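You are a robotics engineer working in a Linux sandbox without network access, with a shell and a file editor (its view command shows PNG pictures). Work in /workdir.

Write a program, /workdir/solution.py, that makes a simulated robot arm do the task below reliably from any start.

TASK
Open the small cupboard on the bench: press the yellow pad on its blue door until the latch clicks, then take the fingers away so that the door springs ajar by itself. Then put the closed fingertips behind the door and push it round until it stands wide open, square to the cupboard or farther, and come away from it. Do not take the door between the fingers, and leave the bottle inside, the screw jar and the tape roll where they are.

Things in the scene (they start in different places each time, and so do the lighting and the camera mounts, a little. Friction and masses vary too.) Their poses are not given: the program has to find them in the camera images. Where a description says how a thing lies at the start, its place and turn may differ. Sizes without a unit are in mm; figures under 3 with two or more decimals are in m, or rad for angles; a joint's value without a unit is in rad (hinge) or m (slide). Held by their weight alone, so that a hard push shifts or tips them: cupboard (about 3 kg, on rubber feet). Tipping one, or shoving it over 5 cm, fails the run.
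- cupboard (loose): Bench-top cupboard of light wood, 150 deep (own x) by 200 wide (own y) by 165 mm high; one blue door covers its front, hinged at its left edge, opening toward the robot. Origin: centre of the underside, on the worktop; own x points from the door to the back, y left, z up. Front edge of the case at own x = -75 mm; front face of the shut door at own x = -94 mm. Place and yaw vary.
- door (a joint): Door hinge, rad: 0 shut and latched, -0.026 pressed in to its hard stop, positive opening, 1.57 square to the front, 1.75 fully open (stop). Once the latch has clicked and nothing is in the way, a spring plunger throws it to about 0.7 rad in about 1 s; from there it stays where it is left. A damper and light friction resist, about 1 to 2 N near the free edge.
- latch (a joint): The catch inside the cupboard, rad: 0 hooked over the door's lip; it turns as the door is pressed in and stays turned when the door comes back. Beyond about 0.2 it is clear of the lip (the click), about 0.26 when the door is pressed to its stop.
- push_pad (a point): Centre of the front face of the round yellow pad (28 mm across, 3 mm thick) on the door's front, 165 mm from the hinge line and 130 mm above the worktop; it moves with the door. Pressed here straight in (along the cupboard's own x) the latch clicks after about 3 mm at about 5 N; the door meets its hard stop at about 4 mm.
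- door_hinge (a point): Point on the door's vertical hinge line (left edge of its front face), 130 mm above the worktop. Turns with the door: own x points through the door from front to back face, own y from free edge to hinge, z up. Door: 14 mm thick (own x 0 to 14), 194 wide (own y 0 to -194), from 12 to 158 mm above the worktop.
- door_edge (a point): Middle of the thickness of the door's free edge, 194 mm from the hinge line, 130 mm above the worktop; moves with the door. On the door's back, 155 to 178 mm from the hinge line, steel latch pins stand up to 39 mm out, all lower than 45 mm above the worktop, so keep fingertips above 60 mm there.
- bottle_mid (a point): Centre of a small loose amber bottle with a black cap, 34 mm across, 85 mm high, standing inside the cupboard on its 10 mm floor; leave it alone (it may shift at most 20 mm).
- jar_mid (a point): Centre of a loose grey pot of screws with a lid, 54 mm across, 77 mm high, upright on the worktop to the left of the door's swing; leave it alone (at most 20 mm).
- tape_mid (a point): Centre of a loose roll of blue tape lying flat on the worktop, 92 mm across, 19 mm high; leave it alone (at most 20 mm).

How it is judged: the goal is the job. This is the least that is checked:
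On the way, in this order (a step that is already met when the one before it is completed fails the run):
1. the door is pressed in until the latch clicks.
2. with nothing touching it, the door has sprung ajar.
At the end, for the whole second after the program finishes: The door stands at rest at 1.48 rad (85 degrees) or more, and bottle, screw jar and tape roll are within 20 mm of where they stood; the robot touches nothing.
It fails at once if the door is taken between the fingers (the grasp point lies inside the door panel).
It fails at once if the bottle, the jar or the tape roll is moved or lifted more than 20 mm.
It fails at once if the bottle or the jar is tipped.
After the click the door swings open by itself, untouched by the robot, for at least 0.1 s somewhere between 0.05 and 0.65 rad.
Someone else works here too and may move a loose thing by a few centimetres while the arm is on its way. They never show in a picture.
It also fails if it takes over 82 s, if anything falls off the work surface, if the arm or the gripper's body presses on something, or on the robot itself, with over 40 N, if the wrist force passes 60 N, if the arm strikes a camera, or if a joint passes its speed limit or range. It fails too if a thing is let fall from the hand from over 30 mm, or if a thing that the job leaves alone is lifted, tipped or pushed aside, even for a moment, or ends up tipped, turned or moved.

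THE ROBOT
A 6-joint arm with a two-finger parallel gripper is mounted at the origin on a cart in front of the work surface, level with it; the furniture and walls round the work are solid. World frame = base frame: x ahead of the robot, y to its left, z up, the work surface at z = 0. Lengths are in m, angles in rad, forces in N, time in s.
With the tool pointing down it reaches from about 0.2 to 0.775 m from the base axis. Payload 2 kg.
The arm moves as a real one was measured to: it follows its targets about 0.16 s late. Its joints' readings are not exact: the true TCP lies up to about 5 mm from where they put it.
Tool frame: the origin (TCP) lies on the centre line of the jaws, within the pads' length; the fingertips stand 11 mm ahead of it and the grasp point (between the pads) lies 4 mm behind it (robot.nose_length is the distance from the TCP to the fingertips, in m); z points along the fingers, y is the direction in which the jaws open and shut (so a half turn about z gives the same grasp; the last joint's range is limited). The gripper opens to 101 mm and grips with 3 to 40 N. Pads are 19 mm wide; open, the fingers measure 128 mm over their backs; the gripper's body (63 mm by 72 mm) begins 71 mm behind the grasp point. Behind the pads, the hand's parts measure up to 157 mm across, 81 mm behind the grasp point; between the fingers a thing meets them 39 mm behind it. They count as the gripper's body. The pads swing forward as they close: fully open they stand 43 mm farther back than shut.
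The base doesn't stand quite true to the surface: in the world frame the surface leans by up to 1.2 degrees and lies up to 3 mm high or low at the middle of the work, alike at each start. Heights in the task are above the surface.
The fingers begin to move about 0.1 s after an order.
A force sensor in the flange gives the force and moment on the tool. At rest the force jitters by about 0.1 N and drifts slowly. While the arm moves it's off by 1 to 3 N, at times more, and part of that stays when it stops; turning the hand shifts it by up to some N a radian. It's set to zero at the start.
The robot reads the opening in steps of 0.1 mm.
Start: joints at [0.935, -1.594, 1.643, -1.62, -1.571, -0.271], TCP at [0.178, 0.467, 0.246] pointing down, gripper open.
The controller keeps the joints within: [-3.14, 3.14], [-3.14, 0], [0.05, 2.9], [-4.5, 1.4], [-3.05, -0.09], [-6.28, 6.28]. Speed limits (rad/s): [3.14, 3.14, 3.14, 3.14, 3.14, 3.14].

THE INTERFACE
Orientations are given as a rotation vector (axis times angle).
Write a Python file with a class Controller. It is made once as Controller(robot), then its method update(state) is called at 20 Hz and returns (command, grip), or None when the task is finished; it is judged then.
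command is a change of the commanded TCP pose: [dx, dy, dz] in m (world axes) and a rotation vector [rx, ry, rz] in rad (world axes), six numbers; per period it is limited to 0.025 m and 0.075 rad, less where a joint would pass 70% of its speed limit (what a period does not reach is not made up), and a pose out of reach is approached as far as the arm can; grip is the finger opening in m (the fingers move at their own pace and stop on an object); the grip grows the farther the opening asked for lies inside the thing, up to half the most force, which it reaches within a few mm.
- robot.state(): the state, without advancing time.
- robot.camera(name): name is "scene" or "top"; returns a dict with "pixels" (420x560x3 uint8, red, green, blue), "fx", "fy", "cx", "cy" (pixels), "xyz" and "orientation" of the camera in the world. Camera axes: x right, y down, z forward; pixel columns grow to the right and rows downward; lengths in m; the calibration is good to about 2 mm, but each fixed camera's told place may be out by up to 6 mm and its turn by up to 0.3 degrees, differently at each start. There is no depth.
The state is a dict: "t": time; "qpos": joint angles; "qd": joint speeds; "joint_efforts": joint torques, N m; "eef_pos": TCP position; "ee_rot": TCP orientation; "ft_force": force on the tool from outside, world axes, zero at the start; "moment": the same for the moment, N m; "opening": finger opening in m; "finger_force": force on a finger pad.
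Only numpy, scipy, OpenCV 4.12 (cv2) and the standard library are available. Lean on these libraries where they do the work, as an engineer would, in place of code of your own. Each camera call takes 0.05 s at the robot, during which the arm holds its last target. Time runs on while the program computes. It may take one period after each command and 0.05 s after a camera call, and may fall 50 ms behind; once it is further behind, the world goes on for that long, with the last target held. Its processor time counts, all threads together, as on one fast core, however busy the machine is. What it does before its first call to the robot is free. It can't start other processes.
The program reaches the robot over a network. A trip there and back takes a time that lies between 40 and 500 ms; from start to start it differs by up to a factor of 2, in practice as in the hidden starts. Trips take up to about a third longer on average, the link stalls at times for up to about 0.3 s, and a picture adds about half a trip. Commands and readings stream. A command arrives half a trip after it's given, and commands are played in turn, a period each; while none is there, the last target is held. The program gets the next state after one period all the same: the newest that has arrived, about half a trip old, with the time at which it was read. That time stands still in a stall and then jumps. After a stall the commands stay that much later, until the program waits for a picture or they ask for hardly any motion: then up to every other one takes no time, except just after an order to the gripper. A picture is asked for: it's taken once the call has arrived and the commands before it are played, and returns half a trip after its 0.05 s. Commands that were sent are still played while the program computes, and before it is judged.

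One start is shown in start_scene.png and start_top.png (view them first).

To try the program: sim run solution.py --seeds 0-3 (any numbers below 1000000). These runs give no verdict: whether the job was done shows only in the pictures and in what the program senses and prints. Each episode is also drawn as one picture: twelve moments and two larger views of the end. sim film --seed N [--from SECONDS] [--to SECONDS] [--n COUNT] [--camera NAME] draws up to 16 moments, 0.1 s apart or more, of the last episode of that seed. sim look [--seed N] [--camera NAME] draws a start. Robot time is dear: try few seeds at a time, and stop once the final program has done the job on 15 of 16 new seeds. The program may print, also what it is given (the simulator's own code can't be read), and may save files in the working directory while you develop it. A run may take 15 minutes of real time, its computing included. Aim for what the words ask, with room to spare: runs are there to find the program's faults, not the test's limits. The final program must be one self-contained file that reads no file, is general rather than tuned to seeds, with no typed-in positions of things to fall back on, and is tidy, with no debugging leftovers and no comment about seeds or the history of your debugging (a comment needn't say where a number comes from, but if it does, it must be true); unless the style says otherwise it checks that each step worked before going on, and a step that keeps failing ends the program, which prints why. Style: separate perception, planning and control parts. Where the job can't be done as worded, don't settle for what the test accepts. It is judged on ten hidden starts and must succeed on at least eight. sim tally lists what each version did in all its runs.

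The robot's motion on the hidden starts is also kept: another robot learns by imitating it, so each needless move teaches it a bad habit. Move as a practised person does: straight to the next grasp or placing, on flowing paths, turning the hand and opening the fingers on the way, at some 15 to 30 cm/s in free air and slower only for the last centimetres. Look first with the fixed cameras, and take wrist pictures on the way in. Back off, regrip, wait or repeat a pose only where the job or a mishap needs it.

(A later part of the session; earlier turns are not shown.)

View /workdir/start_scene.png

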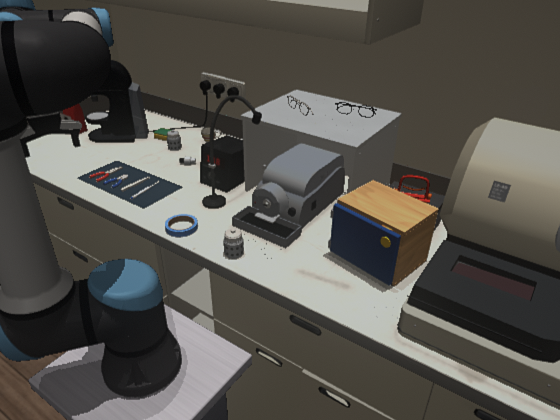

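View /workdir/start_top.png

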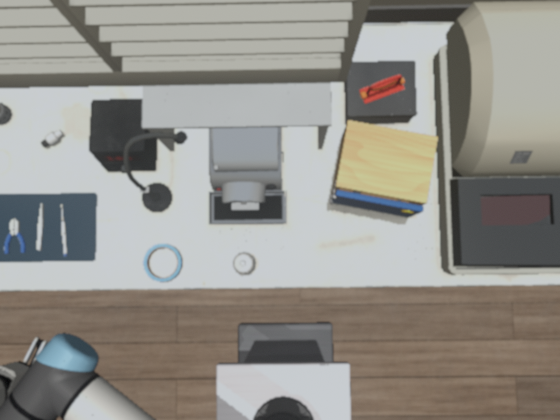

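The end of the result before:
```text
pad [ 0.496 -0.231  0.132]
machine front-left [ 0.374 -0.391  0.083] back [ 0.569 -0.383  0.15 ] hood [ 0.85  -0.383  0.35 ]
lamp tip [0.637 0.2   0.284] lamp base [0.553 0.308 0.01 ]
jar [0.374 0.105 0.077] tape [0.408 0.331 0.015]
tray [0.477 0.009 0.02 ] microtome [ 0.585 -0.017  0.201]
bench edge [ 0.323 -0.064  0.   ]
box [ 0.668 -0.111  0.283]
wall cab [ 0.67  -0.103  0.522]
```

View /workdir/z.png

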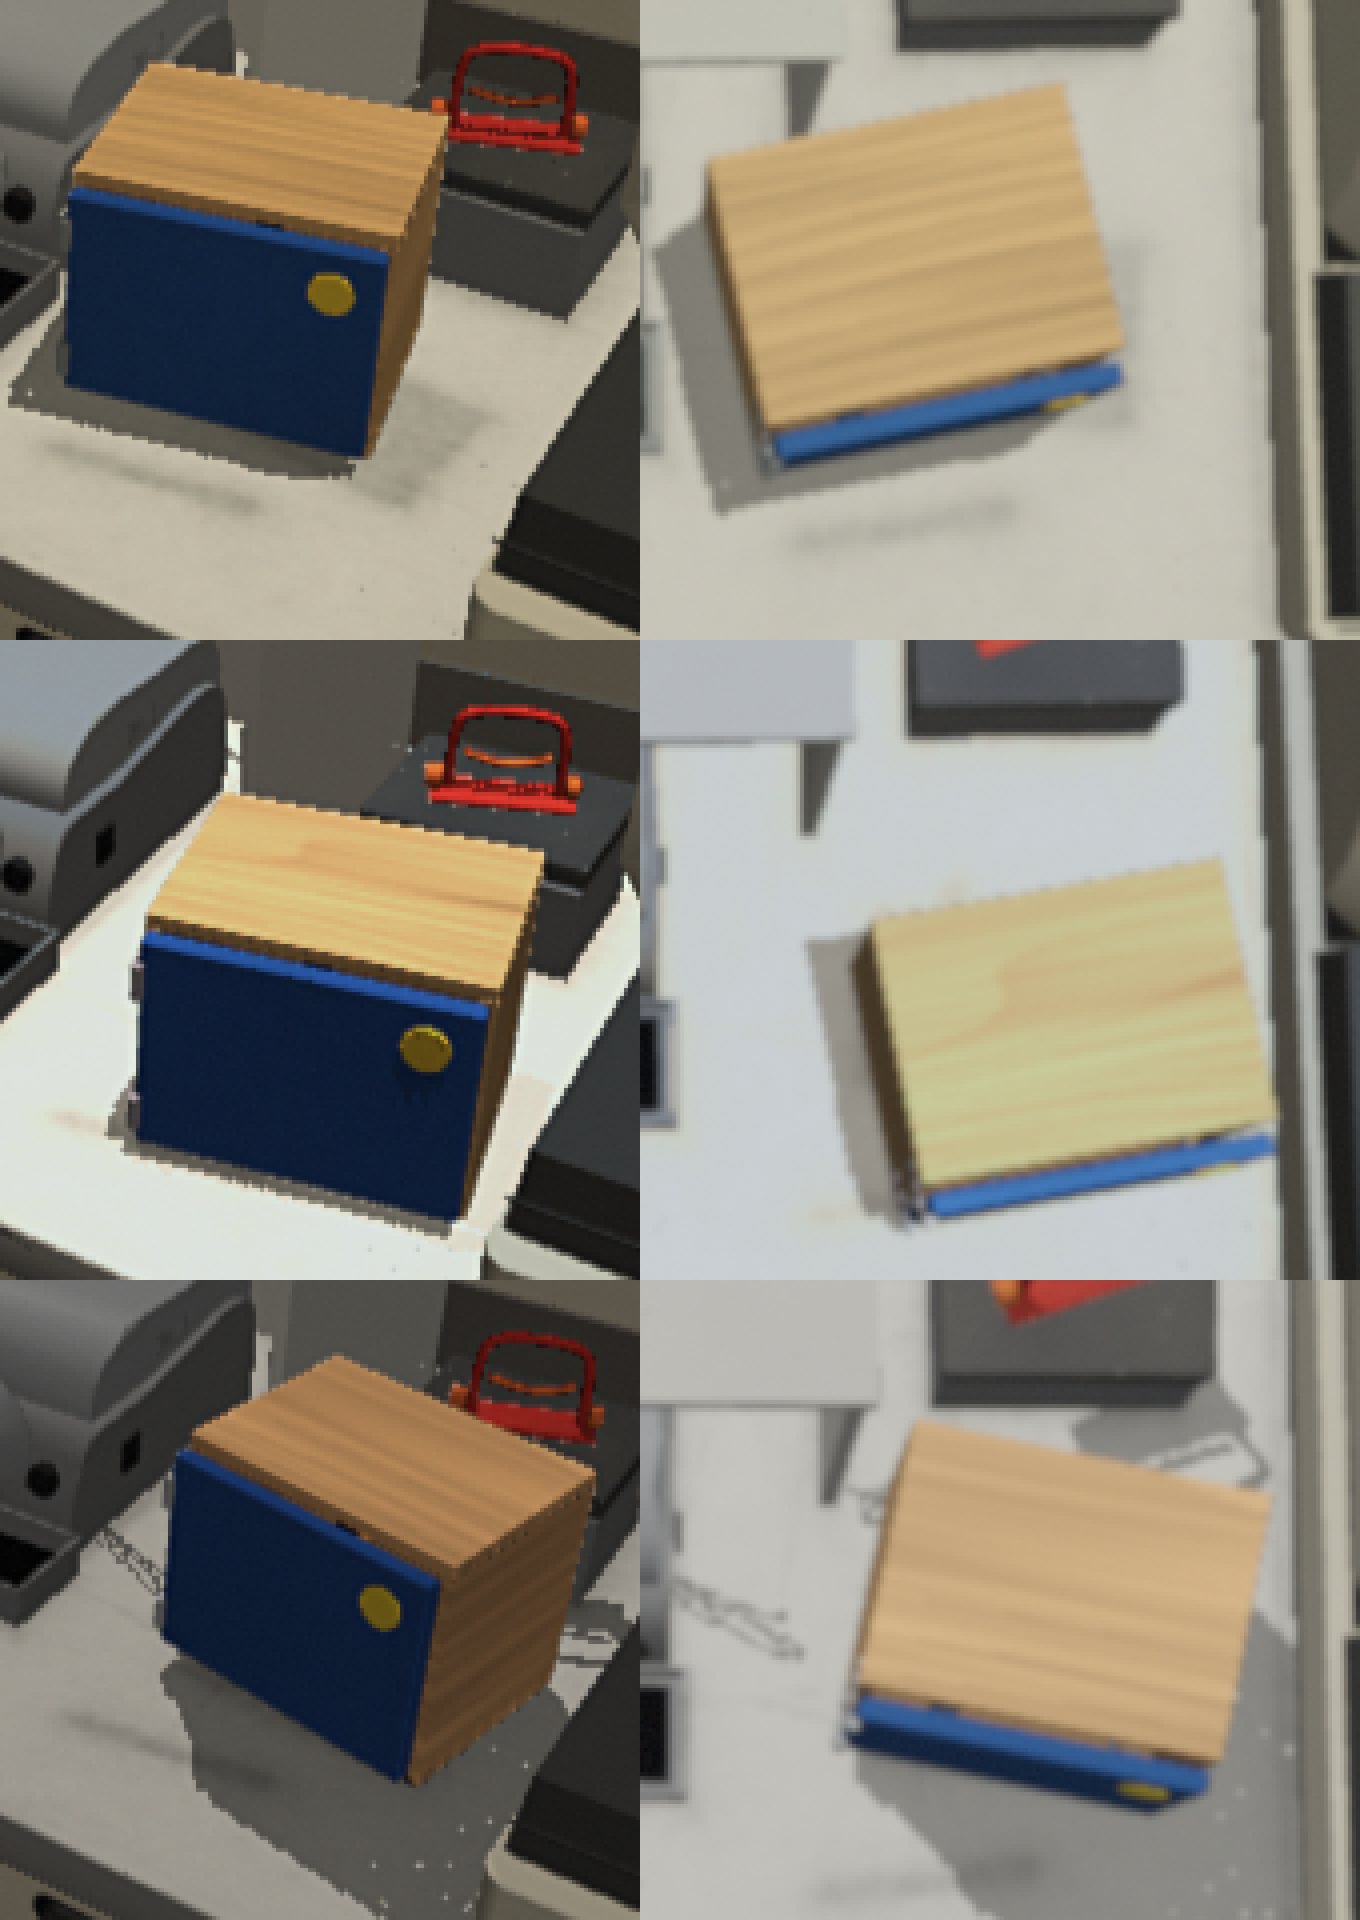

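```bash
cd /workdir; cat > part1.py <<'E'
"""Open a push-latch cupboard: press the pad, let the door spring ajar, push it wide open.

Perception fits a box model of the cupboard to the fixed cameras' pictures, planning turns
the fitted pose into smooth hand paths, and control plays them and checks every step.
Lengths are in m, angles in rad, forces in N, times in s.
"""
from dataclasses import dataclass, replace
from itertools import product

import cv2
import numpy as np
from scipy.interpolate import BPoly, CubicSpline
from scipy.ndimage import gaussian_filter1d, map_coordinates
from scipy.optimize import least_squares
from scipy.spatial import ConvexHull
from scipy.spatial.transform import Rotation, RotationSpline

# The cupboard, in its own frame: x from door to back, y left, z up.
CASE_HALF_DEPTH, CASE_HALF_WIDTH, CASE_HEIGHT = 0.075, 0.100, 0.165
HINGE = np.array([-0.094, 0.097, 0.0])
# The door, in its own frame on the hinge line: x from front to back face, y towards the hinge.
DOOR_THICKNESS, DOOR_WIDTH, DOOR_BOTTOM, DOOR_TOP = 0.014, 0.194, 0.012, 0.158
DOOR_SQUARE, DOOR_STOP = np.pi / 2, 1.75
PAD = np.array([-0.003, -0.165, 0.130])
PAD_RADIUS = 0.014


class StepFailed(Exception):
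    """A step did not work and cannot be put right."""


def turn_z(angle):
    return Rotation.from_rotvec([0.0, 0.0, angle])


@dataclass(frozen=True)
class Cupboard:
    """Where the cupboard stands and how far its door is open."""
    origin: np.ndarray
    yaw: float
    door: float = 0.0

    def case_point(self, local):
        return self.origin + turn_z(self.yaw).apply(local)

    def door_point(self, local):
        return self.case_point(HINGE + turn_z(-self.door).apply(local))

    @property
    def inward(self):
        """The direction from the door's front to its back."""
        return turn_z(self.yaw - self.door).apply([1.0, 0.0, 0.0])


# --------------------------------------------------------------------------- perception

class View:
    """One calibrated picture. Its warmth, red minus blue, is high on wood and low on the door."""

    def __init__(self, shot):
        self.position = np.asarray(shot["xyz"], float)
        self.rotation = Rotation.from_rotvec(shot["orientation"]).as_matrix()
        self.focal = np.array([shot["fx"], shot["fy"]])
        self.centre = np.array([shot["cx"], shot["cy"]])
        pixels = np.ascontiguousarray(shot["pixels"])
        self.warmth = pixels[..., 0].astype(np.float32) - pixels[..., 2]
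        hsv = cv2.cvtColor(pixels, cv2.COLOR_RGB2HSV)
        self.wood = (cv2.inRange(hsv, (8, 60, 120), (35, 200, 255)) > 0).astype(np.float32)
        self.blue = (cv2.inRange(hsv, (102, 140, 25), (120, 255, 255)) > 0).astype(np.float32)

    def project(self, points):
        local = (points - self.position) @ self.rotation
        return local[..., :2] / local[..., 2:] * self.focal + self.centre

    @staticmethod
    def sample(image, pixels):
        return map_coordinates(image, [pixels[..., 1], pixels[..., 0]], order=1)


def search_cupboard(top):
    """Rough pose of the shut cupboard: match a wooden top with a blue strip in a plan view."""
    cell, half = 0.004, 36
    xs, ys = np.arange(0.15, 1.0, cell), np.arange(-0.7, 0.7, cell)
    grid = np.stack(np.meshgrid(xs, ys, [CASE_HEIGHT], indexing="ij"), -1)[:, :, 0]
    pixels = top.project(grid).astype(np.float32)
    plan = cv2.remap(cv2.merge([top.wood, top.blue]), pixels, None, cv2.INTER_LINEAR)
    u, v = np.mgrid[-half:half + 1, -half:half + 1] * cell
    best_score, best = 0.0, None
    for yaw in np.arange(-0.72, 0.73, 0.06):
        x, y = np.cos(yaw) * u + np.sin(yaw) * v, np.cos(yaw) * v - np.sin(yaw) * u
        outside = np.maximum(abs(x) - CASE_HALF_DEPTH, abs(y) - CASE_HALF_WIDTH)
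        lid, rim = outside < 0, (outside > 0) & (outside < 0.02)
        strip = (x > HINGE[0]) & (x < HINGE[0] + DOOR_THICKNESS) & (abs(y) < HINGE[1])
        template = np.dstack([lid / lid.sum() - rim / rim.sum(), strip / strip.sum()]) / 2
        scores = cv2.matchTemplate(plan, template.astype(np.float32), cv2.TM_CCORR)
        _, score, _, (col, row) = cv2.minMaxLoc(scores)
        if score > best_score:
            best_score = score
            best = Cupboard(np.array([xs[row + half], ys[col + half], 0.0]), yaw)
    return best if best_score > 0.4 else None


def model_outlines(cupboard, view):
    """The outlines to look for: (on the door?, corners, edges to use, warmth sign inside)."""
    x, y = CASE_HALF_DEPTH, CASE_HALF_WIDTH
    lid = np.array([[-x, y, CASE_HEIGHT], [x, y, CASE_HEIGHT],
                    [x, -y, CASE_HEIGHT], [-x, -y, CASE_HEIGHT]])
    door = np.array(list(product((0, DOOR_THICKNESS), (0, -DOOR_WIDTH), (DOOR_BOTTOM, DOOR_TOP))))
    door = door[ConvexHull(view.project(cupboard.door_point(door))).vertices]
    outlines = [(False, lid, 3, 1), (True, door, len(door), -1)]
    sight = cupboard.door_point(PAD) - view.position
    if sight @ cupboard.inward > 0.5 * np.linalg.norm(sight):
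        angles = np.linspace(0, 2 * np.pi, 16, endpoint=False)
        pad = PAD + PAD_RADIUS * np.column_stack([0 * angles, np.cos(angles), np.sin(angles)])
        outlines.append((True, pad, len(pad), 1))
    return outlines


class EdgeMatches:
    """Points on the model's outlines, each paired with the nearest colour edge in a view."""

    SPACING, STEP, MIN_SLOPE = 0.008, 0.25, 8.0

    def __init__(self, cupboard, view, reach):
        self.view = view
        points, on_door, normals, signs = [], [], [], []
        for is_door, corners, edges, sign in model_outlines(cupboard, view):
            image = view.project((cupboard.door_point if is_door else cupboard.case_point)(corners))
            for i in range(edges):
                j = (i + 1) % len(corners)
                count = max(1, int(np.linalg.norm(corners[j] - corners[i]) / self.SPACING))
                along = image[j] - image[i]
                normal = np.array([along[1], -along[0]]) / np.linalg.norm(along)
                normal *= np.sign(normal @ (image[i] - image.mean(0)))
                points.extend(np.linspace(corners[i], corners[j], count + 2)[1:-1])
                on_door += [is_door] * count
                normals += [normal] * count
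                signs += [sign] * count
        self.points, self.on_door, self.normals = map(np.array, (points, on_door, normals))

        pixels = self.project(cupboard)
        offsets = np.arange(-reach - 1, reach + 1 + self.STEP, self.STEP)
        profiles = view.sample(view.warmth, pixels[:, None] + offsets[:, None] * self.normals[:, None])
        slope = gaussian_filter1d(profiles, 0.5 / self.STEP, order=1) / self.STEP
        slope *= -np.array(signs)[:, None]
        peak = (slope > np.roll(slope, 1, 1)) & (slope >= np.roll(slope, -1, 1))
        peak &= (slope > self.MIN_SLOPE) & (abs(offsets) <= reach)
        chosen = np.argmax(peak * slope * np.exp(-2 * (offsets / reach) ** 2), 1)
        self.found = peak.any(1)
        self.targets = pixels + offsets[chosen, None] * self.normals

    def project(self, cupboard):
        return self.view.project(np.where(self.on_door[:, None], cupboard.door_point(self.points),
                                          cupboard.case_point(self.points)))

    def errors(self, cupboard, shift=0.0):
        """Distances in pixels from the model's outlines to the edges found."""
        return ((self.project(cupboard) + shift - self.targets) * self.normals).sum(1)[self.found]


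def fit_to_view(cupboard, view, fit_door=False):
    """Refine place and yaw (and the door angle) in one view; None if too little of it matches."""
    def moved(p):
        return Cupboard(cupboard.origin + [p[0], p[1], 0.0], cupboard.yaw + p[2],
                        cupboard.door + (p[3] if fit_door else 0.0))

    p = np.zeros(4 if fit_door else 3)
    for reach in (6, 3, 2):
        matches = EdgeMatches(moved(p), view, reach)
        p = least_squares(lambda q: np.r_[matches.errors(moved(q)), 10 * q], p,
                          loss="soft_l1", f_scale=0.4).x
    matched = np.sum(abs(matches.errors(moved(p))) < 1.0) / len(matches.points)
    fit_to_view.matched = matched
    return moved(p) if matched > 0.35 else None
E
cat > t1.py <<'E'
import pickle,glob,time
from part1 import *
np.set_printoptions(precision=4,suppress=True)
D=[pickle.load(open(f,'rb')) for f in sorted(glob.glob('data/p*.pkl'))]
ims=[]
for d in D:
    t=time.time();top=View(d['top']);sc=View(d['scene'])
    c=search_cupboard(top);t1=time.time()
    a=fit_to_view(c,top);m1=fit_to_view.matched;t2=time.time()
    b=fit_to_view(a,sc);m2=fit_to_view.matched
    print(c.origin[:2],round(c.yaw,3),'|',a.origin[:2],round(a.yaw,3),round(m1,2),'|',(b.origin-a.origin)[:2]*1000,round(b.yaw-a.yaw,3),round(m2,2),'pad',a.door_point(PAD),round(t1-t,3),round(t2-t1,3))
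    row=[]
    for v,cc,n in((top,a,'top'),(sc,b,'scene')):
        m=EdgeMatches(cc,v,2);p=m.project(cc);o=(p.mean(0)-70).astype(int)
        im=cv2.resize(d[n]['pixels'][o[1]:o[1]+140,o[0]:o[0]+140,::-1],None,fx=3,fy=3)
        for q,f in zip(p,m.found): cv2.circle(im,tuple(((q-o+.5)*3-.5).round().astype(int)),1,(0,255,0) if f else (0,0,255),-1)
        row.append(im)
    ims.append(np.hstack(row))
cv2.imwrite('z.png',np.vstack([np.hstack(ims[i:i+2]) for i in range(0,8,2)]))
E
python3 t1.py
```

View /workdir/z.png

```text
[ 0.574 -0.144] 0.18 | [ 0.5778 -0.1439] 0.212 0.65 | [ 9.1649 -6.9694] -0.012 0.92 pad [ 0.4973 -0.2308  0.13  ] 0.104 0.013
[ 0.594 -0.248] 0.06 | [ 0.5965 -0.2498] 0.05 0.67 | [2.8804 8.2495] -0.01 0.9 pad [ 0.503  -0.3225  0.13  ] 0.098 0.011
[ 0.542 -0.2  ] -0.18 | [ 0.5457 -0.2045] -0.203 0.6 | [ 0.4448 -2.2111] -0.02 0.99 pad [ 0.437  -0.2516  0.13  ] 0.096 0.011
[ 0.51  -0.204] -0.18 | [ 0.5136 -0.207 ] -0.16 0.53 | [-5.2104  4.8624] -0.029 0.87 pad [ 0.407  -0.2586  0.13  ] 0.097 0.012
[ 0.526 -0.232] 0.18 | [ 0.5276 -0.2308] 0.178 0.67 | [6.8814 0.5102] -0.008 0.9 pad [ 0.4442 -0.3149  0.13  ] 0.099 0.01
[ 0.526 -0.228] -0.06 | [ 0.5276 -0.2305] -0.033 0.64 | [9.6562 7.7832] -0.021 0.96 pad [ 0.4284 -0.2952  0.13  ] 0.1 0.013
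[ 0.542 -0.156] 0.06 | [ 0.5425 -0.1559] 0.079 0.59 | [-4.0713 -1.7245] -0.038 0.95 pad [ 0.4512 -0.2313  0.13  ] 0.103 0.011
[ 0.614 -0.208] -0.18 | [ 0.6195 -0.2101] -0.181 0.64 | [5.9332 0.5811] -0.006 0.92 pad [ 0.5118 -0.2596  0.13  ] 0.095 0.01
[ 0.554 -0.224] 0.12 | [ 0.5574 -0.2235] 0.147 0.52 | [13.068   3.5901] -0.014 0.88 pad [ 0.4714 -0.305   0.13  ] 0.094 0.011
[ 0.57  -0.164] 0.12 | [ 0.5757 -0.1622] 0.134 0.63 | [-0.9424  2.9759] -0.011 0.93 pad [ 0.4887 -0.2426  0.13  ] 0.094 0.011
[ 0.578 -0.216] -0.18 | [ 0.5833 -0.2184] -0.192 0.66 | [ 1.9682 -0.546 ] -0.023 0.86 pad [ 0.4751 -0.2666  0.13  ] 0.094 0.011
[ 0.586 -0.232] -0.18 | [ 0.5886 -0.2327] -0.146 0.67 | [11.6851  2.0823] -0.013 0.94 pad [ 0.4828 -0.2859  0.13  ] 0.094 0.009
```

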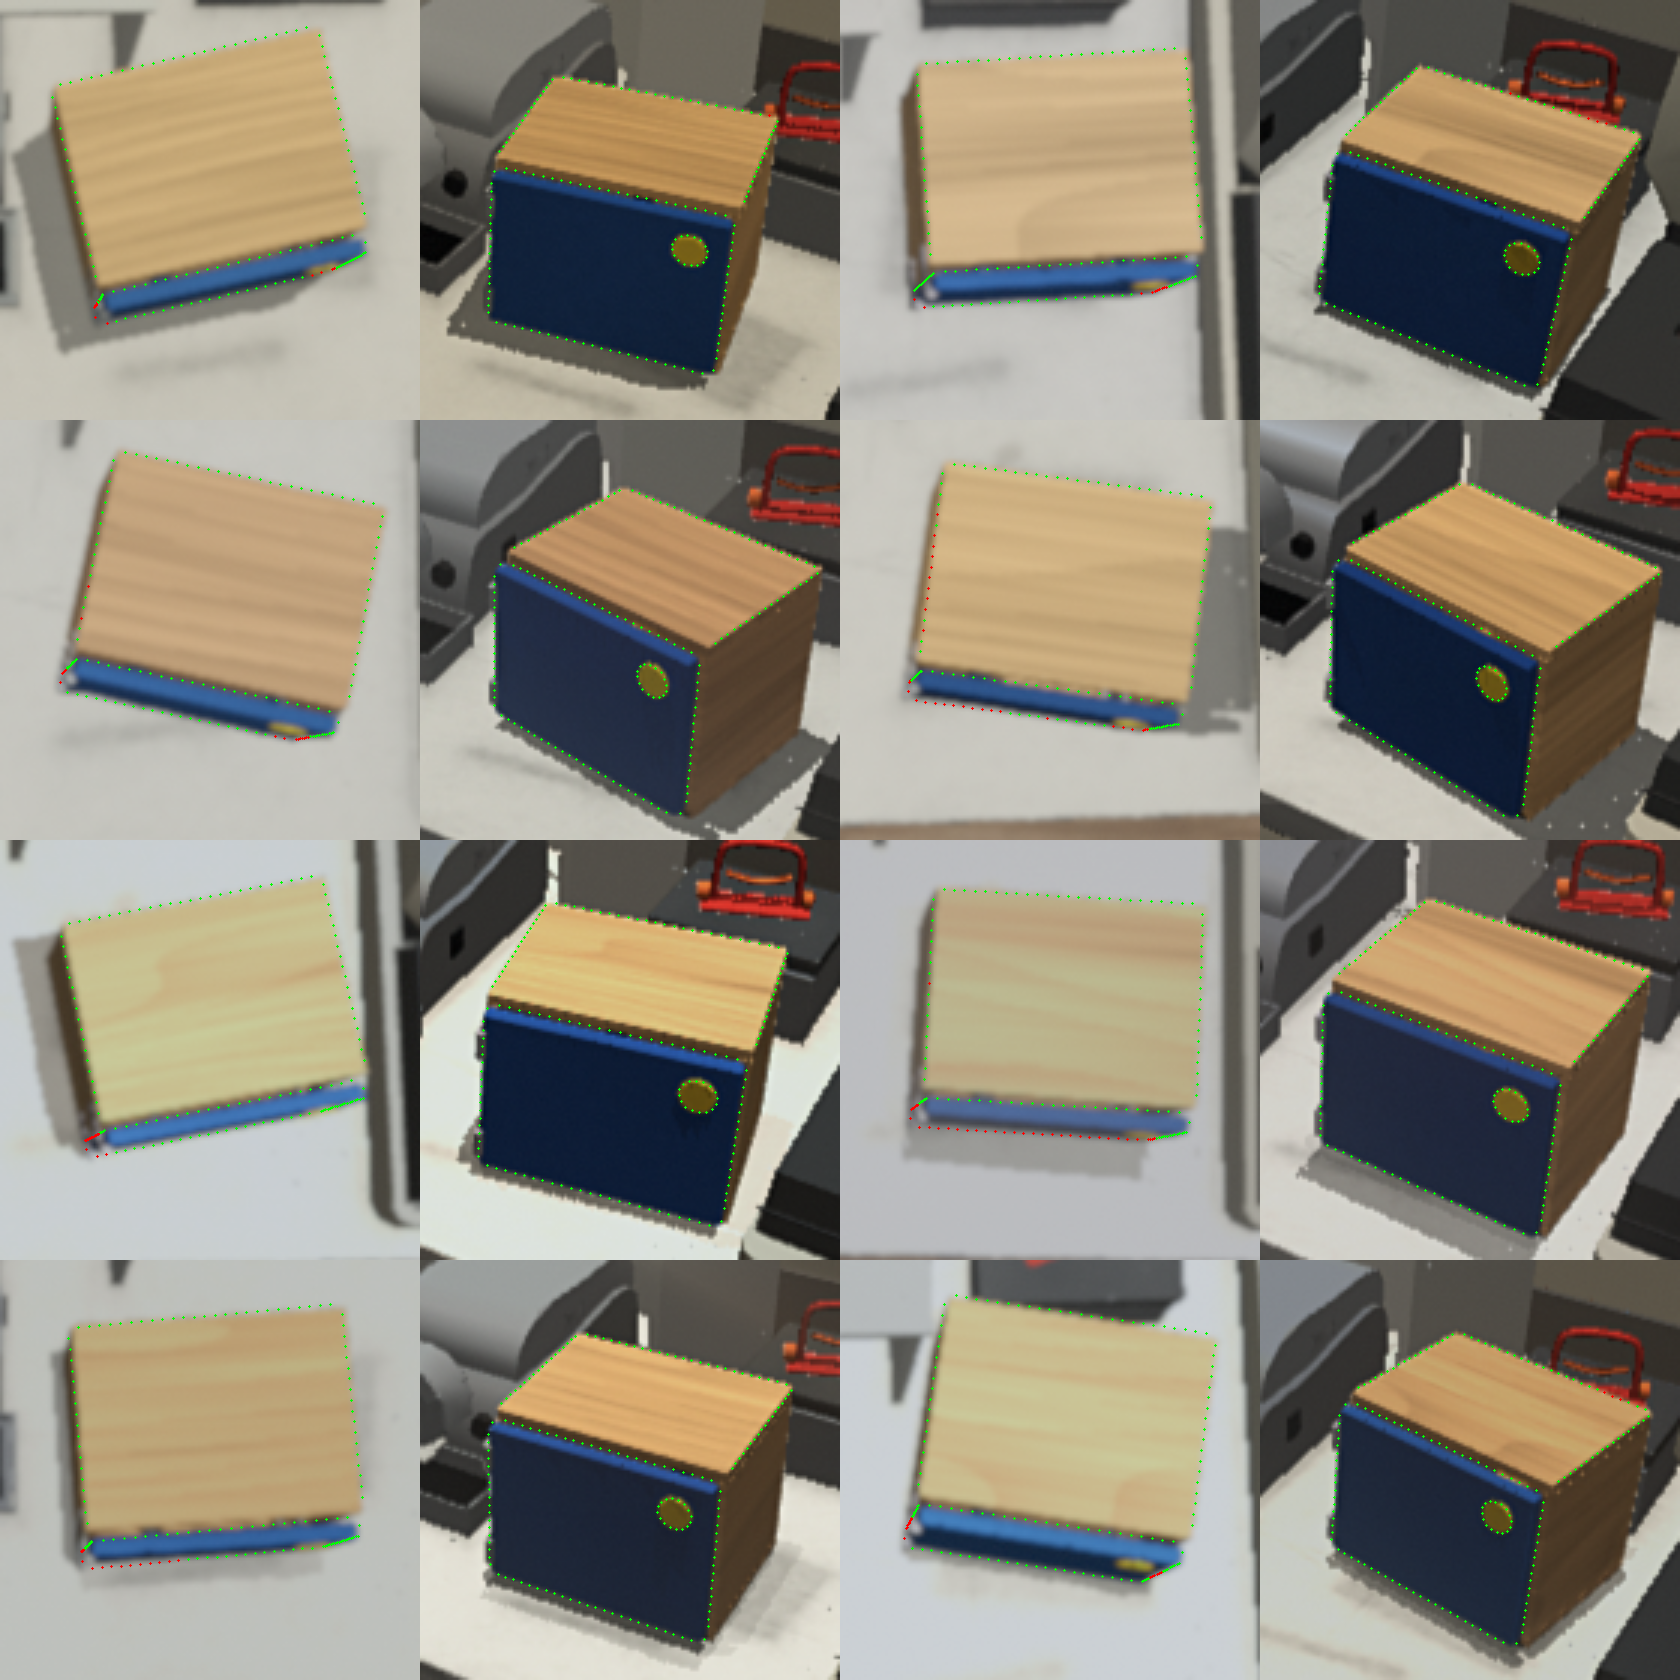

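```bash
cd /workdir; python3 - <<'E'
s=open('part1.py').read()
a=s.index('class View:'); b=s.index('    def project(self, points)')
s=s[:a]+'''class View:
    """One calibrated picture, with the colour masks and contrast images the fits use."""

    def __init__(self, shot):
        self.position = np.asarray(shot["xyz"], float)
        self.rotation = Rotation.from_rotvec(shot["orientation"]).as_matrix()
        self.focal = np.array([shot["fx"], shot["fy"]])
        self.centre = np.array([shot["cx"], shot["cy"]])
        pixels = np.ascontiguousarray(shot["pixels"])
        red, _, blue = cv2.split(pixels.astype(np.float32))
        self.warmth, self.blueness = red - 0.7 * blue, blue - red
        hsv = cv2.cvtColor(pixels, cv2.COLOR_RGB2HSV)
        self.wood = (cv2.inRange(hsv, (8, 60, 120), (35, 200, 255)) > 0).astype(np.float32)
        self.blue = (cv2.inRange(hsv, (102, 100, 25), (120, 255, 255)) > 0).astype(np.float32)

    @property
    def overhead(self):
        return self.rotation[2, 2] < -0.9

'''+s[b:]
a=s.index('def model_outlines'); b=s.index('    def project(self, cupboard)')
s=s[:a]+'''def model_outlines(cupboard, view):
    """Outlines to look for, as (on the door?, corners, number of edges, image bright inside)."""
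    x, y = CASE_HALF_DEPTH, CASE_HALF_WIDTH
    lid = np.array([[-x, y, CASE_HEIGHT], [x, y, CASE_HEIGHT],
                    [x, -y, CASE_HEIGHT], [-x, -y, CASE_HEIGHT]])
    heights = [DOOR_TOP] if view.overhead else [DOOR_BOTTOM, DOOR_TOP]
    door = np.array(list(product((0, DOOR_THICKNESS), (0, -DOOR_WIDTH), heights)))
    door = door[ConvexHull(view.project(cupboard.door_point(door))).vertices]
    outlines = [(False, lid, 3, view.warmth), (True, door, len(door), view.blueness)]
    sight = cupboard.door_point(PAD) - view.position
    if sight @ cupboard.inward > 0.5 * np.linalg.norm(sight):
        angles = np.linspace(0, 2 * np.pi, 16, endpoint=False)
        pad = PAD + PAD_RADIUS * np.column_stack([0 * angles, np.cos(angles), np.sin(angles)])
        outlines.append((True, pad, len(pad), view.warmth))
    return outlines


class EdgeMatches:
    """Points on the model's outlines, each paired with the nearest colour edge in a view."""

    SPACING, STEP, MIN_SLOPE = 2.5, 0.25, 6.0  # pixels, pixels, grey levels a pixel

    def __init__(self, cupboard, view, reach):
        self.view = view
        offsets = np.arange(-reach - 1, reach + 1 + self.STEP, self.STEP)
        points, on_door, normals, profiles = [], [], [], []
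        for is_door, corners, edges, image in model_outlines(cupboard, view):
            place = cupboard.door_point if is_door else cupboard.case_point
            outline = view.project(place(corners))
            for i in range(edges):
                j = (i + 1) % len(corners)
                along = outline[j] - outline[i]
                normal = np.array([along[1], -along[0]]) / np.linalg.norm(along)
                normal *= np.sign(normal @ (outline[i] - outline.mean(0)))
                count = max(1, int(np.linalg.norm(along) / self.SPACING))
                samples = np.linspace(corners[i], corners[j], count + 2)[1:-1]
                across = view.project(place(samples))[:, None] + offsets[:, None] * normal
                profiles.extend(view.sample(image, across))
                points.extend(samples)
                on_door += [is_door] * count
                normals += [normal] * count
        self.points, self.on_door, self.normals = map(np.array, (points, on_door, normals))

        slope = -gaussian_filter1d(np.array(profiles), 0.5 / self.STEP, order=1) / self.STEP
        peak = (slope > np.roll(slope, 1, 1)) & (slope >= np.roll(slope, -1, 1))
        peak &= (slope > self.MIN_SLOPE) & (abs(offsets) <= reach)
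        chosen = np.argmax(peak * slope * np.exp(-2 * (offsets / reach) ** 2), 1)
        self.found = peak.any(1)
        self.targets = self.project(cupboard) + offsets[chosen, None] * self.normals

'''+s[b:]
open('part1.py','w').write(s)
E
cat >> t1.py <<'E'
import part1
for d in D:
    top=View(d['top']);sc=View(d['scene'])
    a=fit_to_view(search_cupboard(top),top);b=fit_to_view(a,sc)
    out=[]
    for v,c in((top,a),(sc,b)):
        m=EdgeMatches(c,v,2)
        def f(p):
            part1.HINGE=np.array([-0.094+p[4],0.097+p[5],0])
            return m.errors(Cupboard(c.origin+p[:3],c.yaw+p[3]),p[6:8]*0)
        p=least_squares(f,np.zeros(8),loss='soft_l1',f_scale=.4).x
        part1.HINGE=np.array([-0.094,0.097,0])
        out.append((p[:6]*1000).round(1))
    print(*out)
E
python3 t1.py
```

```text
[ 0.574 -0.144] 0.18 | [ 0.5764 -0.1443] 0.198 0.96 | [10.5212 -6.5716] 0.001 0.96 pad [ 0.4947 -0.2301  0.13  ] 0.096 0.012
[ 0.594 -0.248] 0.06 | [ 0.5955 -0.2502] 0.038 0.95 | [3.723  8.7038] 0.001 0.92 pad [ 0.5012 -0.3219  0.13  ] 0.091 0.012
[ 0.542 -0.204] -0.18 | [ 0.5448 -0.2046] -0.217 1.0 | [ 1.3014 -2.1774] -0.006 1.0 pad [ 0.4354 -0.25    0.13  ] 0.092 0.011
[ 0.51  -0.204] -0.18 | [ 0.5122 -0.206 ] -0.179 0.99 | [-3.8546  4.018 ] -0.01 0.91 pad [ 0.4046 -0.2557  0.13  ] 0.087 0.01
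[ 0.526 -0.232] 0.18 | [ 0.5267 -0.2313] 0.164 0.96 | [7.4519 1.0671] 0.008 0.97 pad [ 0.4422 -0.3143  0.13  ] 0.088 0.009
[ 0.526 -0.228] -0.06 | [ 0.527  -0.2306] -0.052 1.0 | [10.1034  7.9862] -0.001 0.96 pad [ 0.4266 -0.2934  0.13  ] 0.089 0.01
[ 0.542 -0.156] 0.06 | [ 0.5414 -0.1561] 0.053 1.0 | [-2.9272 -1.5567] -0.012 0.9 pad [ 0.4481 -0.2291  0.13  ] 0.089 0.009
[ 0.614 -0.208] -0.18 | [ 0.6175 -0.2103] -0.192 0.94 | [7.771  0.7238] 0.005 0.94 pad [ 0.5093 -0.2585  0.13  ] 0.088 0.009
[ 0.554 -0.224] 0.12 | [ 0.5559 -0.2238] 0.13 0.99 | [14.4357  3.9404] 0.004 0.91 pad [ 0.4685 -0.3038  0.13  ] 0.088 0.009
[ 0.574 -0.164] 0.12 | [ 0.5747 -0.1625] 0.119 0.99 | [-0.0182  3.2014] 0.003 0.93 pad [ 0.4864 -0.2416  0.13  ] 0.087 0.01
[ 0.578 -0.216] -0.18 | [ 0.5823 -0.2183] -0.205 0.96 | [ 2.6876 -0.6066] -0.009 0.87 pad [ 0.4735 -0.2651  0.13  ] 0.089 0.01
[ 0.586 -0.232] -0.12 | [ 0.5877 -0.2329] -0.159 0.99 | [12.7681  2.3623] -0.001 0.94 pad [ 0.4812 -0.2847  0.13  ] 0.091 0.01
[ 0.1 -0.  -0.2  0.3 -0.1  0.3] [13.6  5.9 -8.1  2.1 -4.2 -0.9]
[-4.9  4.1 21.6 -0.3  2.7  0.1] [15.9  4.9 -9.2  5.7 -5.  -0.7]
[-0.9  0.7  3.3  0.3  0.8  0.3] [ 9.8  3.1 -5.5  3.6 -3.7 -0.9]
[-1.3  1.9 13.   0.2 -0.3  0.6] [ 18.1   6.6 -11.6   7.2  -5.4  -1.1]
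[-1.5  0.6  4.4  1.   1.6 -0.4] [13.4  4.5 -8.2  6.2 -4.1 -0.1]
[-0.8  1.   5.7 -0.1  0.3 -0. ] [12.5  3.  -6.6  7.3 -6.  -0.1]
[-0.9  0.6  4.8  0.1  0.6  0.3] [ 18.8   7.9 -11.4   9.2  -5.   -0.5]
[ 2.1 -0.8 -2.7  0.8 -2.1  0.1] [15.   4.2 -8.5  7.9 -4.8 -0.7]
[-0.9  1.4  7.7 -2.2 -0.4  0.4] [10.8  3.2 -5.2  6.4 -5.4  0.1]
[-1.3  0.6  4.7  0.2  0.9  0.5] [10.   3.4 -4.7  1.6 -5.1 -0.7]
[-2.3  2.1 10.9  0.1  1.   0.1] [ 22.    7.6 -14.   11.6  -4.5  -1.1]
[-1.3  0.8  4.4  0.   1.   0.5] [10.5  1.8 -4.3  4.7 -5.7 -0.5]
```

```bash
cd /workdir; python3 - <<'E'
s=open('part1.py').read()
s=s.replace("from scipy.interpolate import BPoly, CubicSpline","from scipy.interpolate import BSpline").replace("Rotation, RotationSpline","Rotation")
a=s.index('def search_cupboard'); b=s.index('def model_outlines')
s=s[:a]+'''def search_cupboard(top, last=None):
    """Rough pose of the case: match a wooden lid with a blue strip in front in a plan view."""
    cell, half = 0.004, 36
    if last is None:
        xs, ys = np.arange(0.1, 1.0, cell), np.arange(-0.8, 0.8, cell)
        yaws = np.arange(-0.72, 0.73, 0.06)
    else:
        xs, ys = last.origin[:2, None] + np.arange(-0.24, 0.24, cell)
        yaws = last.yaw + np.arange(-0.3, 0.31, 0.06)
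    grid = np.stack(np.meshgrid(xs, ys, [CASE_HEIGHT], indexing="ij"), -1)[:, :, 0]
    plan = cv2.remap(cv2.merge([top.wood, top.blue]), top.project(grid).astype(np.float32),
                     None, cv2.INTER_LINEAR)
    u, v = np.mgrid[-half:half + 1, -half:half + 1] * cell
    best_score, best = 0.3, None
    for yaw in yaws:
        x, y = np.cos(yaw) * u + np.sin(yaw) * v, np.cos(yaw) * v - np.sin(yaw) * u
        outside = np.maximum(abs(x) - CASE_HALF_DEPTH, abs(y) - CASE_HALF_WIDTH)
        lid, rim = outside < 0, (outside > 0) & (outside < 0.02)
        strip = (x > HINGE[0]) & (x < HINGE[0] + DOOR_THICKNESS) & (abs(y) < HINGE[1])
        template = np.dstack([lid / lid.sum() - rim / rim.sum(), 0.1 * strip / strip.sum()])
        scores = cv2.matchTemplate(plan, template.astype(np.float32), cv2.TM_CCORR)
        _, score, _, (col, row) = cv2.minMaxLoc(scores)
        if score > best_score:
            best_score = score
            best = Cupboard(np.array([xs[row + half], ys[col + half], 0.0]), yaw)
    return best


def search_door(cupboard, top):
    """Rough door angle: the one that lays the door's top edge on the most blue."""
    edge = np.linspace([DOOR_THICKNESS / 2, -0.02, DOOR_TOP],
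                       [DOOR_THICKNESS / 2, -DOOR_WIDTH, DOOR_TOP], 40)
    image = top.blue * top.blueness
    options = [replace(cupboard, door=angle) for angle in np.arange(0.0, DOOR_STOP + 0.1, 0.025)]
    return max(options, key=lambda c: top.sample(image, top.project(c.door_point(edge))).sum())


'''+s[b:]
a=s.index('    def errors(self')
s=s[:a]+'''    def errors(self, cupboard):
        """Distances in pixels from the model's outlines to the edges found."""
        return ((self.project(cupboard) - self.targets) * self.normals).sum(1)[self.found]

    def support(self, cupboard):
        """The share of the case's or the door's outline, whichever is less, that lies on an edge."""
        close = self.found.copy()
        close[self.found] = abs(self.errors(cupboard)) < 1.0
        return min(close[self.on_door].mean(), close[~self.on_door].mean())


def fit_to_view(cupboard, view, fit_door):
    """Refine place, yaw and perhaps door angle in one view; None if too little of it matches."""
    def moved(p):
        return Cupboard(cupboard.origin + [p[0], p[1], 0.0], cupboard.yaw + p[2],
                        cupboard.door + (p[3] if fit_door else 0.0))

    p = np.zeros(4)
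    for reach in (6, 3, 2):
        matches = EdgeMatches(moved(p), view, reach)
        p = least_squares(lambda q: np.r_[matches.errors(moved(q)), 5 * q], p,
                          loss="soft_l1", f_scale=0.4).x
    fit_to_view.support = matches.support(moved(p))
    return moved(p) if matches.support(moved(p)) > 0.25 else None


class Perception:
    """Finds the cupboard with both cameras, then follows it and its door with the top one."""

    ATTEMPTS = 3

    def __init__(self, robot):
        self.robot = robot
        self.last = None
        self.correction = np.zeros(3)  # from where the top camera puts it to where it is

    def first_look(self):
        top = self._look_from_top()
        scene = View(self.robot.camera("scene"))
        from_side = fit_to_view(self.last, scene, fit_door=False)
        if from_side is not None:
            # The pad lies nearest to both lines of sight and to its nominal height.
            pad = self.last.door_point(PAD)
            weight, pull = np.diag([0.0, 0.0, 1.0]), np.zeros(3)
            for view, seen in ((top, pad), (scene, from_side.door_point(PAD))):
                sight = (seen - view.position) / np.linalg.norm(seen - view.position)
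                across = np.eye(3) - np.outer(sight, sight)
                weight, pull = weight + across, pull + across @ (seen - pad)
            self.correction = np.linalg.solve(weight, pull)
        return replace(self.last, origin=self.last.origin + self.correction)

    def look(self):
        self._look_from_top()
        return replace(self.last, origin=self.last.origin + self.correction)

    def _look_from_top(self):
        for _ in range(self.ATTEMPTS):
            top = View(self.robot.camera("top"))
            rough = search_cupboard(top, self.last)
            fitted = rough and fit_to_view(search_door(rough, top), top, fit_door=True)
            if fitted:
                self.last = fitted
                return top
        raise StepFailed("the top camera does not show the cupboard and its door")
'''
open('part1.py','w').write(s)
E
cat > part2.py <<'E'


# ----------------------------------------------------------------------------- planning
# A hand pose is [x, y, z, heading, tilt]: the middle of the closed fingertips, the bearing of
# the tool's x axis, and how far the fingers lean from straight down towards that bearing.

PERIOD = 0.05
FINGER_HALF_WIDTH = 0.0095
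PRESS_TILT = np.radians(35)
STANDOFF = 0.010          # gap to the pad from which the fingers feel their way
CREEP_SPEED = 0.010
PUSH_RADIUS = 0.160       # from the hinge line to where the fingers push
PUSH_HEIGHT = DOOR_TOP - 0.035
CLEAR_HEIGHT = CASE_HEIGHT + 0.030
EXPECTED_AJAR = 0.7
WIDE_OPEN = (DOOR_SQUARE + DOOR_STOP) / 2


def hand_rotation(pose):
    return Rotation.from_euler("ZYX", [pose[3], -pose[4], np.pi])


def flowing_path(corners, speed, acceleration=0.7, end_speed=0.0):
    """Hand poses, one a period, along the polygon through `corners` with its bends rounded."""
    corners = np.array(corners)
    degree = min(2, len(corners) - 1)
    knots = np.r_[[0] * degree, np.linspace(0, 1, len(corners) - degree + 1), [1] * degree]
    poses = BSpline(knots, corners, degree)(np.linspace(0, 1, 300))
    steps = np.diff(poses, axis=0) * [1, 1, 1, 0.12, 0.18]  # turning counts as travel
    lengths = np.linalg.norm(steps, axis=1) + 1e-9
    bends = np.linalg.norm(np.diff(steps / lengths[:, None], axis=0), axis=1) / lengths[1:]
    speeds = np.r_[0.0, np.minimum(speed, np.sqrt(acceleration / (bends + 1e-9))), end_speed]
    for i, length in enumerate(lengths):
        speeds[i + 1] = min(speeds[i + 1], np.sqrt(speeds[i] ** 2 + 2 * acceleration * length))
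    for i, length in reversed(list(enumerate(lengths))):
        speeds[i] = min(speeds[i], np.sqrt(speeds[i + 1] ** 2 + 2 * acceleration * length))
    times = np.r_[0.0, np.cumsum(2 * lengths / (speeds[:-1] + speeds[1:]))]
    ticks = np.linspace(0, times[-1], int(np.ceil(times[-1] / PERIOD)) + 1)[1:]
    return np.column_stack([np.interp(ticks, times, column) for column in poses.T])


def before_pad(cupboard, gap, rise=0.0):
    """The tilted hand with the leading edge of its fingertips `gap` in front of the pad."""
    edge = FINGER_HALF_WIDTH * np.array([np.cos(PRESS_TILT), 0.0, np.sin(PRESS_TILT)])
    tip = replace(cupboard, door=0.0).door_point(PAD - edge + [-gap, 0.0, rise])
    return np.r_[tip, cupboard.yaw, PRESS_TILT]


def behind_door(cupboard, angle, gap, height):
    """The upright hand, flat to the door at `angle`, with its fingers `gap` from the back face."""
    local = [DOOR_THICKNESS + FINGER_HALF_WIDTH + gap, -PUSH_RADIUS, height]
    return np.r_[replace(cupboard, door=angle).door_point(local), cupboard.yaw - angle, 0.0]


def plan_transit(pose, cupboard):
    """To a spot before and above the pad, bowing outward so as to keep clear of the base."""
    goal = before_pad(cupboard, gap=0.06, rise=0.035)
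    middle = (pose + goal) / 2
    middle[0] = max(middle[0], min(goal[0], cupboard.case_point(HINGE)[0] - 0.06))
    middle[2] = max(pose[2], CLEAR_HEIGHT)
    middle[4] = 0.0
    return flowing_path([pose, middle, goal], speed=0.30)


def plan_approach(pose, cupboard):
    corners = [pose, before_pad(cupboard, STANDOFF + 0.02), before_pad(cupboard, STANDOFF)]
    return flowing_path(corners, speed=0.12, acceleration=0.35, end_speed=CREEP_SPEED)


def plan_release(pose, cupboard):
    """Briskly back and up out of the door's swing, ending above the gap it will leave."""
    hover = behind_door(cupboard, EXPECTED_AJAR, 0.025, CLEAR_HEIGHT)
    back = pose + np.r_[-0.03 * cupboard.inward + [0.0, 0.0, 0.012], 0.0, 0.0]
    clear = np.r_[hover[:3], (pose[3:] + hover[3:]) / 2]
    return flowing_path([pose, back, clear, hover], speed=0.30, acceleration=1.5)


def plan_push(pose, cupboard, angle):
    """Down behind the door, then round the hinge until the door stands at `angle`."""
    gap = 0.025
    corners = [pose, behind_door(cupboard, cupboard.door, gap, CLEAR_HEIGHT - 0.015),
               behind_door(cupboard, cupboard.door, gap, PUSH_HEIGHT)]
    count = max(2, int((angle - cupboard.door) / 0.1))
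    corners += [behind_door(cupboard, a, 0.0, PUSH_HEIGHT)
                for a in np.linspace(cupboard.door, angle, count + 1)]
    return flowing_path(corners, speed=0.16, acceleration=0.35)


def plan_leave(pose, cupboard):
    """Off the door's back and up, far enough aside for the top camera to see the door."""
    return flowing_path([pose, behind_door(cupboard, cupboard.door, 0.03, PUSH_HEIGHT + 0.02),
                         behind_door(cupboard, cupboard.door, 0.08, CLEAR_HEIGHT + 0.02)], speed=0.25)


# ------------------------------------------------------------------------------ control

class Controller:
    """Runs the job as a generator that yields the hand pose wanted in each period."""

    def __init__(self, robot):
        self.nose = np.array([0.0, 0.0, robot.nose_length])
        self.perception = Perception(robot)
        self.state = robot.state()
        self.position = np.array(self.state["eef_pos"])
        self.rotation = Rotation.from_rotvec(self.state["ee_rot"])
        x_axis = self.rotation.apply([1.0, 0.0, 0.0])
        self.pose = np.r_[self.fingertips(), np.arctan2(x_axis[1], x_axis[0]), 0.0]
        self.job = self.open_cupboard()

    def update(self, state):
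        self.state = state
        try:
            self.pose = next(self.job)
        except StopIteration:
            return None
        except StepFailed as failure:
            print(f"Stopped: {failure}.")
            return None
        rotation = hand_rotation(self.pose)
        position = self.pose[:3] - rotation.apply(self.nose)
        command = np.r_[position - self.position, (rotation * self.rotation.inv()).as_rotvec()]
        self.position, self.rotation = position, rotation
        return command, 0.0

    def fingertips(self):
        return self.state["eef_pos"] + Rotation.from_rotvec(self.state["ee_rot"]).apply(self.nose)

    def open_cupboard(self):
        cupboard = self.perception.first_look()
        yield from plan_transit(self.pose, cupboard)
        cupboard = self.perception.look()
        yield from plan_approach(self.pose, cupboard)
        yield from self.press(cupboard)
        yield from plan_release(self.pose, cupboard)
        cupboard = self.perception.look()
        if cupboard.door < 0.3: raise StepFailed("shut")
        yield from plan_push(self.pose, cupboard, WIDE_OPEN)
        yield from plan_leave(self.pose, replace(cupboard, door=WIDE_OPEN))
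        cupboard = self.perception.look()

    def press(self, cupboard):
        inward = replace(cupboard, door=0.0).inward
        touch = before_pad(cupboard, 0.0)
        rest = self.state["ft_force"].copy()
        depth = -STANDOFF
        for k in range(200):
            reached = (self.fingertips() - touch[:3]) @ inward
            force = (rest - self.state["ft_force"]) @ inward
            print(f"{self.state['t']:.2f} cmd {depth*1e3:.1f} at {reached*1e3:.1f} F {force:.1f}", (self.state['ft_force']-rest).round(1))
            if force > 9 or depth > 0.02: return
            depth = max(depth, min(depth + 0.005 * PERIOD, reached + 0.004))
            yield touch + np.r_[depth * inward, 0.0, 0.0]
E
cat > hook.py <<'E'


import pickle as _pk, time as _tm
_C = Controller
class _Rob:
    def __init__(s, r): s.r=r; s.nose_length=r.nose_length; s.shots=[]
    def state(s): return s.r.state()
    def camera(s, n):
        c=s.r.camera(n); s.shots.append((n,s.r.state()['t'],c)); return c
_fit=fit_to_view
def fit_to_view(c,v,fit_door):
    r=_fit(c,v,fit_door)
    print('fit', 'top' if v.overhead else 'scene', None if r is None else (r.origin.round(4),round(r.yaw,3),'door',round(r.door,3)), 'sup', None if r is None else round(EdgeMatches(r,v,2).support(r),2))
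    return r
class Controller(_C):
    def __init__(s, robot):
        s._r=_Rob(robot); s._log=[]; super().__init__(s._r)
    def update(s, st):
        r=super().update(st)
        s._log.append((dict(st), s.pose.copy(), s.position.copy()))
        if r is None:
            n='data/r%d.pkl'%int(_tm.time()*1000); print(n, 'corr', s.perception.correction.round(4))
            _pk.dump(dict(log=s._log,shots=s._r.shots),open(n,'wb'))
        return r
E
cat > kin.py <<'E'
exec(open('part1.py').read()+open('part2.py').read())
np.set_printoptions(precision=3,suppress=True)
def fk(q,tool):
    d=[.1625,0,0,.1333,.0997,.0996];a=[0,-.425,-.3922,0,0,0];al=[np.pi/2,0,0,np.pi/2,-np.pi/2,0]
    T=np.diag([-1,-1,1,1.]);P=[]
    for i in range(6):
        c,s,ca,sa=np.cos(q[i]),np.sin(q[i]),np.cos(al[i]),np.sin(al[i])
        T=T@np.array([[c,-s*ca,s*sa,a[i]*c],[s,c*ca,-c*sa,a[i]*s],[0,sa,ca,d[i]],[0,0,0,1]]);P.append(T[:3,3])
    return T[:3,3]+tool*T[:3,2],Rotation.from_matrix(T[:3,:3]),P
q0=np.array([0.934704,-1.5939,1.6434,-1.6203,-1.5708,-0.271308])
p,r,_=fk(q0,0);print(p,r.as_rotvec());tool=p[2]-.246+.011
off=r.inv()*Rotation.from_rotvec([2.58752245,1.78166149,0]);print(off.as_rotvec())
for o,y in (((.5,-.14),.25),((.5,-.14),-.25),((.5,-.26),.25),((.63,-.26),-.25),((.63,-.14),.25)):
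    c=Cupboard(np.r_[o,0],y);pose=np.array([.178,.467,.235,1.206,0]);q=q0
    print(o,y)
    for f in (lambda p:plan_transit(p,c),lambda p:plan_approach(p,c),lambda p:plan_release(p,c),lambda p:plan_push(p,replace(c,door=.7),WIDE_OPEN),lambda p:plan_leave(p,replace(c,door=WIDE_OPEN))):
        P=f(pose);Q=[q]
        for x in P:
            q=least_squares(lambda q:np.r_[fk(q,tool)[0]-x[:3],(fk(q,tool)[1]*off*hand_rotation(x).inv()).as_rotvec()],q).x;Q.append(q)
        Q=np.array(Q);rot=max((hand_rotation(a)*hand_rotation(b).inv()).magnitude() for a,b in zip(P,P[1:]))
        print(' T',len(P)*.05,'qd',abs(np.diff(Q,axis=0)).max(0)/.05,'elbow',Q[:,2].max().round(2),'rot',round(rot,3),'q',q);pose=P[-1]
E
python3 kin.py
```

```text
[0.179 0.467 0.468] [-3.089  0.57  -0.   ]
[-0.    -0.    -1.571]
(0.5, -0.14) 0.25
 T 3.0 qd [1.338 0.53  0.465 0.364 0.414 0.949] elbow 2.26 rot 0.028 q [-1.443 -1.959  2.257 -1.783 -0.965 -1.72 ]
 T 0.8500000000000001 qd [0.305 0.218 0.153 0.541 0.014 0.372] elbow 2.32 rot 0.0 q [-1.288 -1.853  2.318 -2.058 -0.96  -1.531]
 T 0.8500000000000001 qd [1.153 0.877 1.026 0.888 1.401 2.373] elbow 2.32 rot 0.094 q [-0.895 -1.762  1.895 -1.703 -1.571 -0.445]
 T 2.5500000000000003 qd [0.167 0.404 0.332 0.425 0.    0.804] elbow 2.35 rot 0.039 q [-1.013 -2.253  2.346 -1.664 -1.571  0.397]
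 T 0.8500000000000001 qd [0.221 0.339 0.634 0.305 0.    0.221] elbow 2.35 rot 0.0 q [-1.12  -2.083  2.045 -1.533 -1.571  0.291]
(0.5, -0.14) -0.25
 T 2.75 qd [1.452 0.535 0.461 0.151 0.542 0.763] elbow 2.52 rot 0.039 q [-1.528 -2.603  2.521 -1.688 -0.989 -1.218]
 T 0.8500000000000001 qd [0.552 0.648 0.225 1.092 0.169 0.626] elbow 2.61 rot 0.0 q [-1.234 -2.296  2.605 -2.25  -1.073 -0.889]
 T 0.8500000000000001 qd [1.541 1.156 1.176 1.219 1.505 2.364] elbow 2.61 rot 0.094 q [-0.812 -1.932  2.014 -1.653 -1.571  0.138]
 T 2.5500000000000003 qd [0.442 0.338 0.353 0.432 0.    1.225] elbow 2.33 rot 0.039 q [-0.477 -2.196  2.327 -1.701 -1.571  1.434]
 T 0.8500000000000001 qd [0.687 0.173 0.476 0.578 0.    0.687] elbow 2.33 rot 0.0 q [-0.811 -2.255  2.111 -1.427 -1.571  1.099]
(0.5, -0.26) 0.25
 T 3.4000000000000004 qd [1.309 0.585 0.47  0.314 0.365 0.979] elbow 2.15 rot 0.025 q [-1.479 -1.657  2.029 -1.834 -0.969 -1.763]
 T 0.8500000000000001 qd [0.227 0.146 0.133 0.411 0.017 0.276] elbow 2.08 rot 0.0 q [-1.364 -1.585  2.082 -2.038 -0.961 -1.623]
 T 0.8500000000000001 qd [0.904 0.667 0.998 0.916 1.344 2.181] elbow 2.08 rot 0.094 q [-1.046 -1.573  1.725 -1.723 -1.571 -0.596]
 T 2.5500000000000003 qd [0.173 0.367 0.313 0.407 0.    0.732] elbow 2.24 rot 0.039 q [-1.215 -2.001  2.24  -1.81  -1.571  0.196]
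 T 0.8500000000000001 qd [0.085 0.31  0.695 0.399 0.    0.085] elbow 2.24 rot 0.0 q [-1.256 -1.843  1.904 -1.632 -1.571  0.155]
(0.63, -0.26) -0.25
 T 3.3000000000000003 qd [0.854 0.359 0.331 0.802 0.29  0.337] elbow 2.31 rot 0.033 q [-1.106 -1.818  2.306 -2.489 -1.123 -0.756]
 T 0.8500000000000001 qd [0.194 0.385 0.124 0.421 0.086 0.191] elbow 2.31 rot 0.0 q [-1.005 -1.622  2.264 -2.685 -1.167 -0.656]
 T 0.8500000000000001 qd [0.719 0.833 1.394 1.804 1.152 1.713] elbow 2.28 rot 0.094 q [-0.789 -1.494  1.643 -1.72  -1.571  0.161]
 T 2.5500000000000003 qd [0.248 0.275 0.308 0.398 0.    1.031] elbow 2.07 rot 0.039 q [-0.593 -1.745  2.07  -1.895 -1.571  1.318]
 T 0.8500000000000001 qd [0.388 0.111 0.455 0.523 0.    0.388] elbow 2.07 rot 0.0 q [-0.782 -1.787  1.862 -1.646 -1.571  1.129]
(0.63, -0.14) 0.25
 T 3.1500000000000004 qd [0.871 0.345 0.322 0.442 0.44  0.509] elbow 2.14 rot 0.028 q [-1.093 -1.697  2.137 -2.168 -0.978 -1.296]
 T 0.8500000000000001 qd [0.226 0.264 0.06  0.429 0.046 0.265] elbow 2.15 rot 0.0 q [-0.978 -1.564  2.138 -2.376 -1.    -1.159]
 T 0.8500000000000001 qd [0.804 0.795 1.286 1.478 1.321 1.927] elbow 2.14 rot 0.094 q [-0.695 -1.481  1.629 -1.719 -1.571 -0.245]
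 T 2.5500000000000003 qd [0.124 0.313 0.311 0.397 0.    0.901] elbow 2.15 rot 0.039 q [-0.675 -1.856  2.152 -1.867 -1.571  0.735]
 T 0.8500000000000001 qd [0.271 0.144 0.612 0.468 0.    0.271] elbow 2.15 rot 0.0 q [-0.807 -1.784  1.861 -1.647 -1.571  0.604]
```

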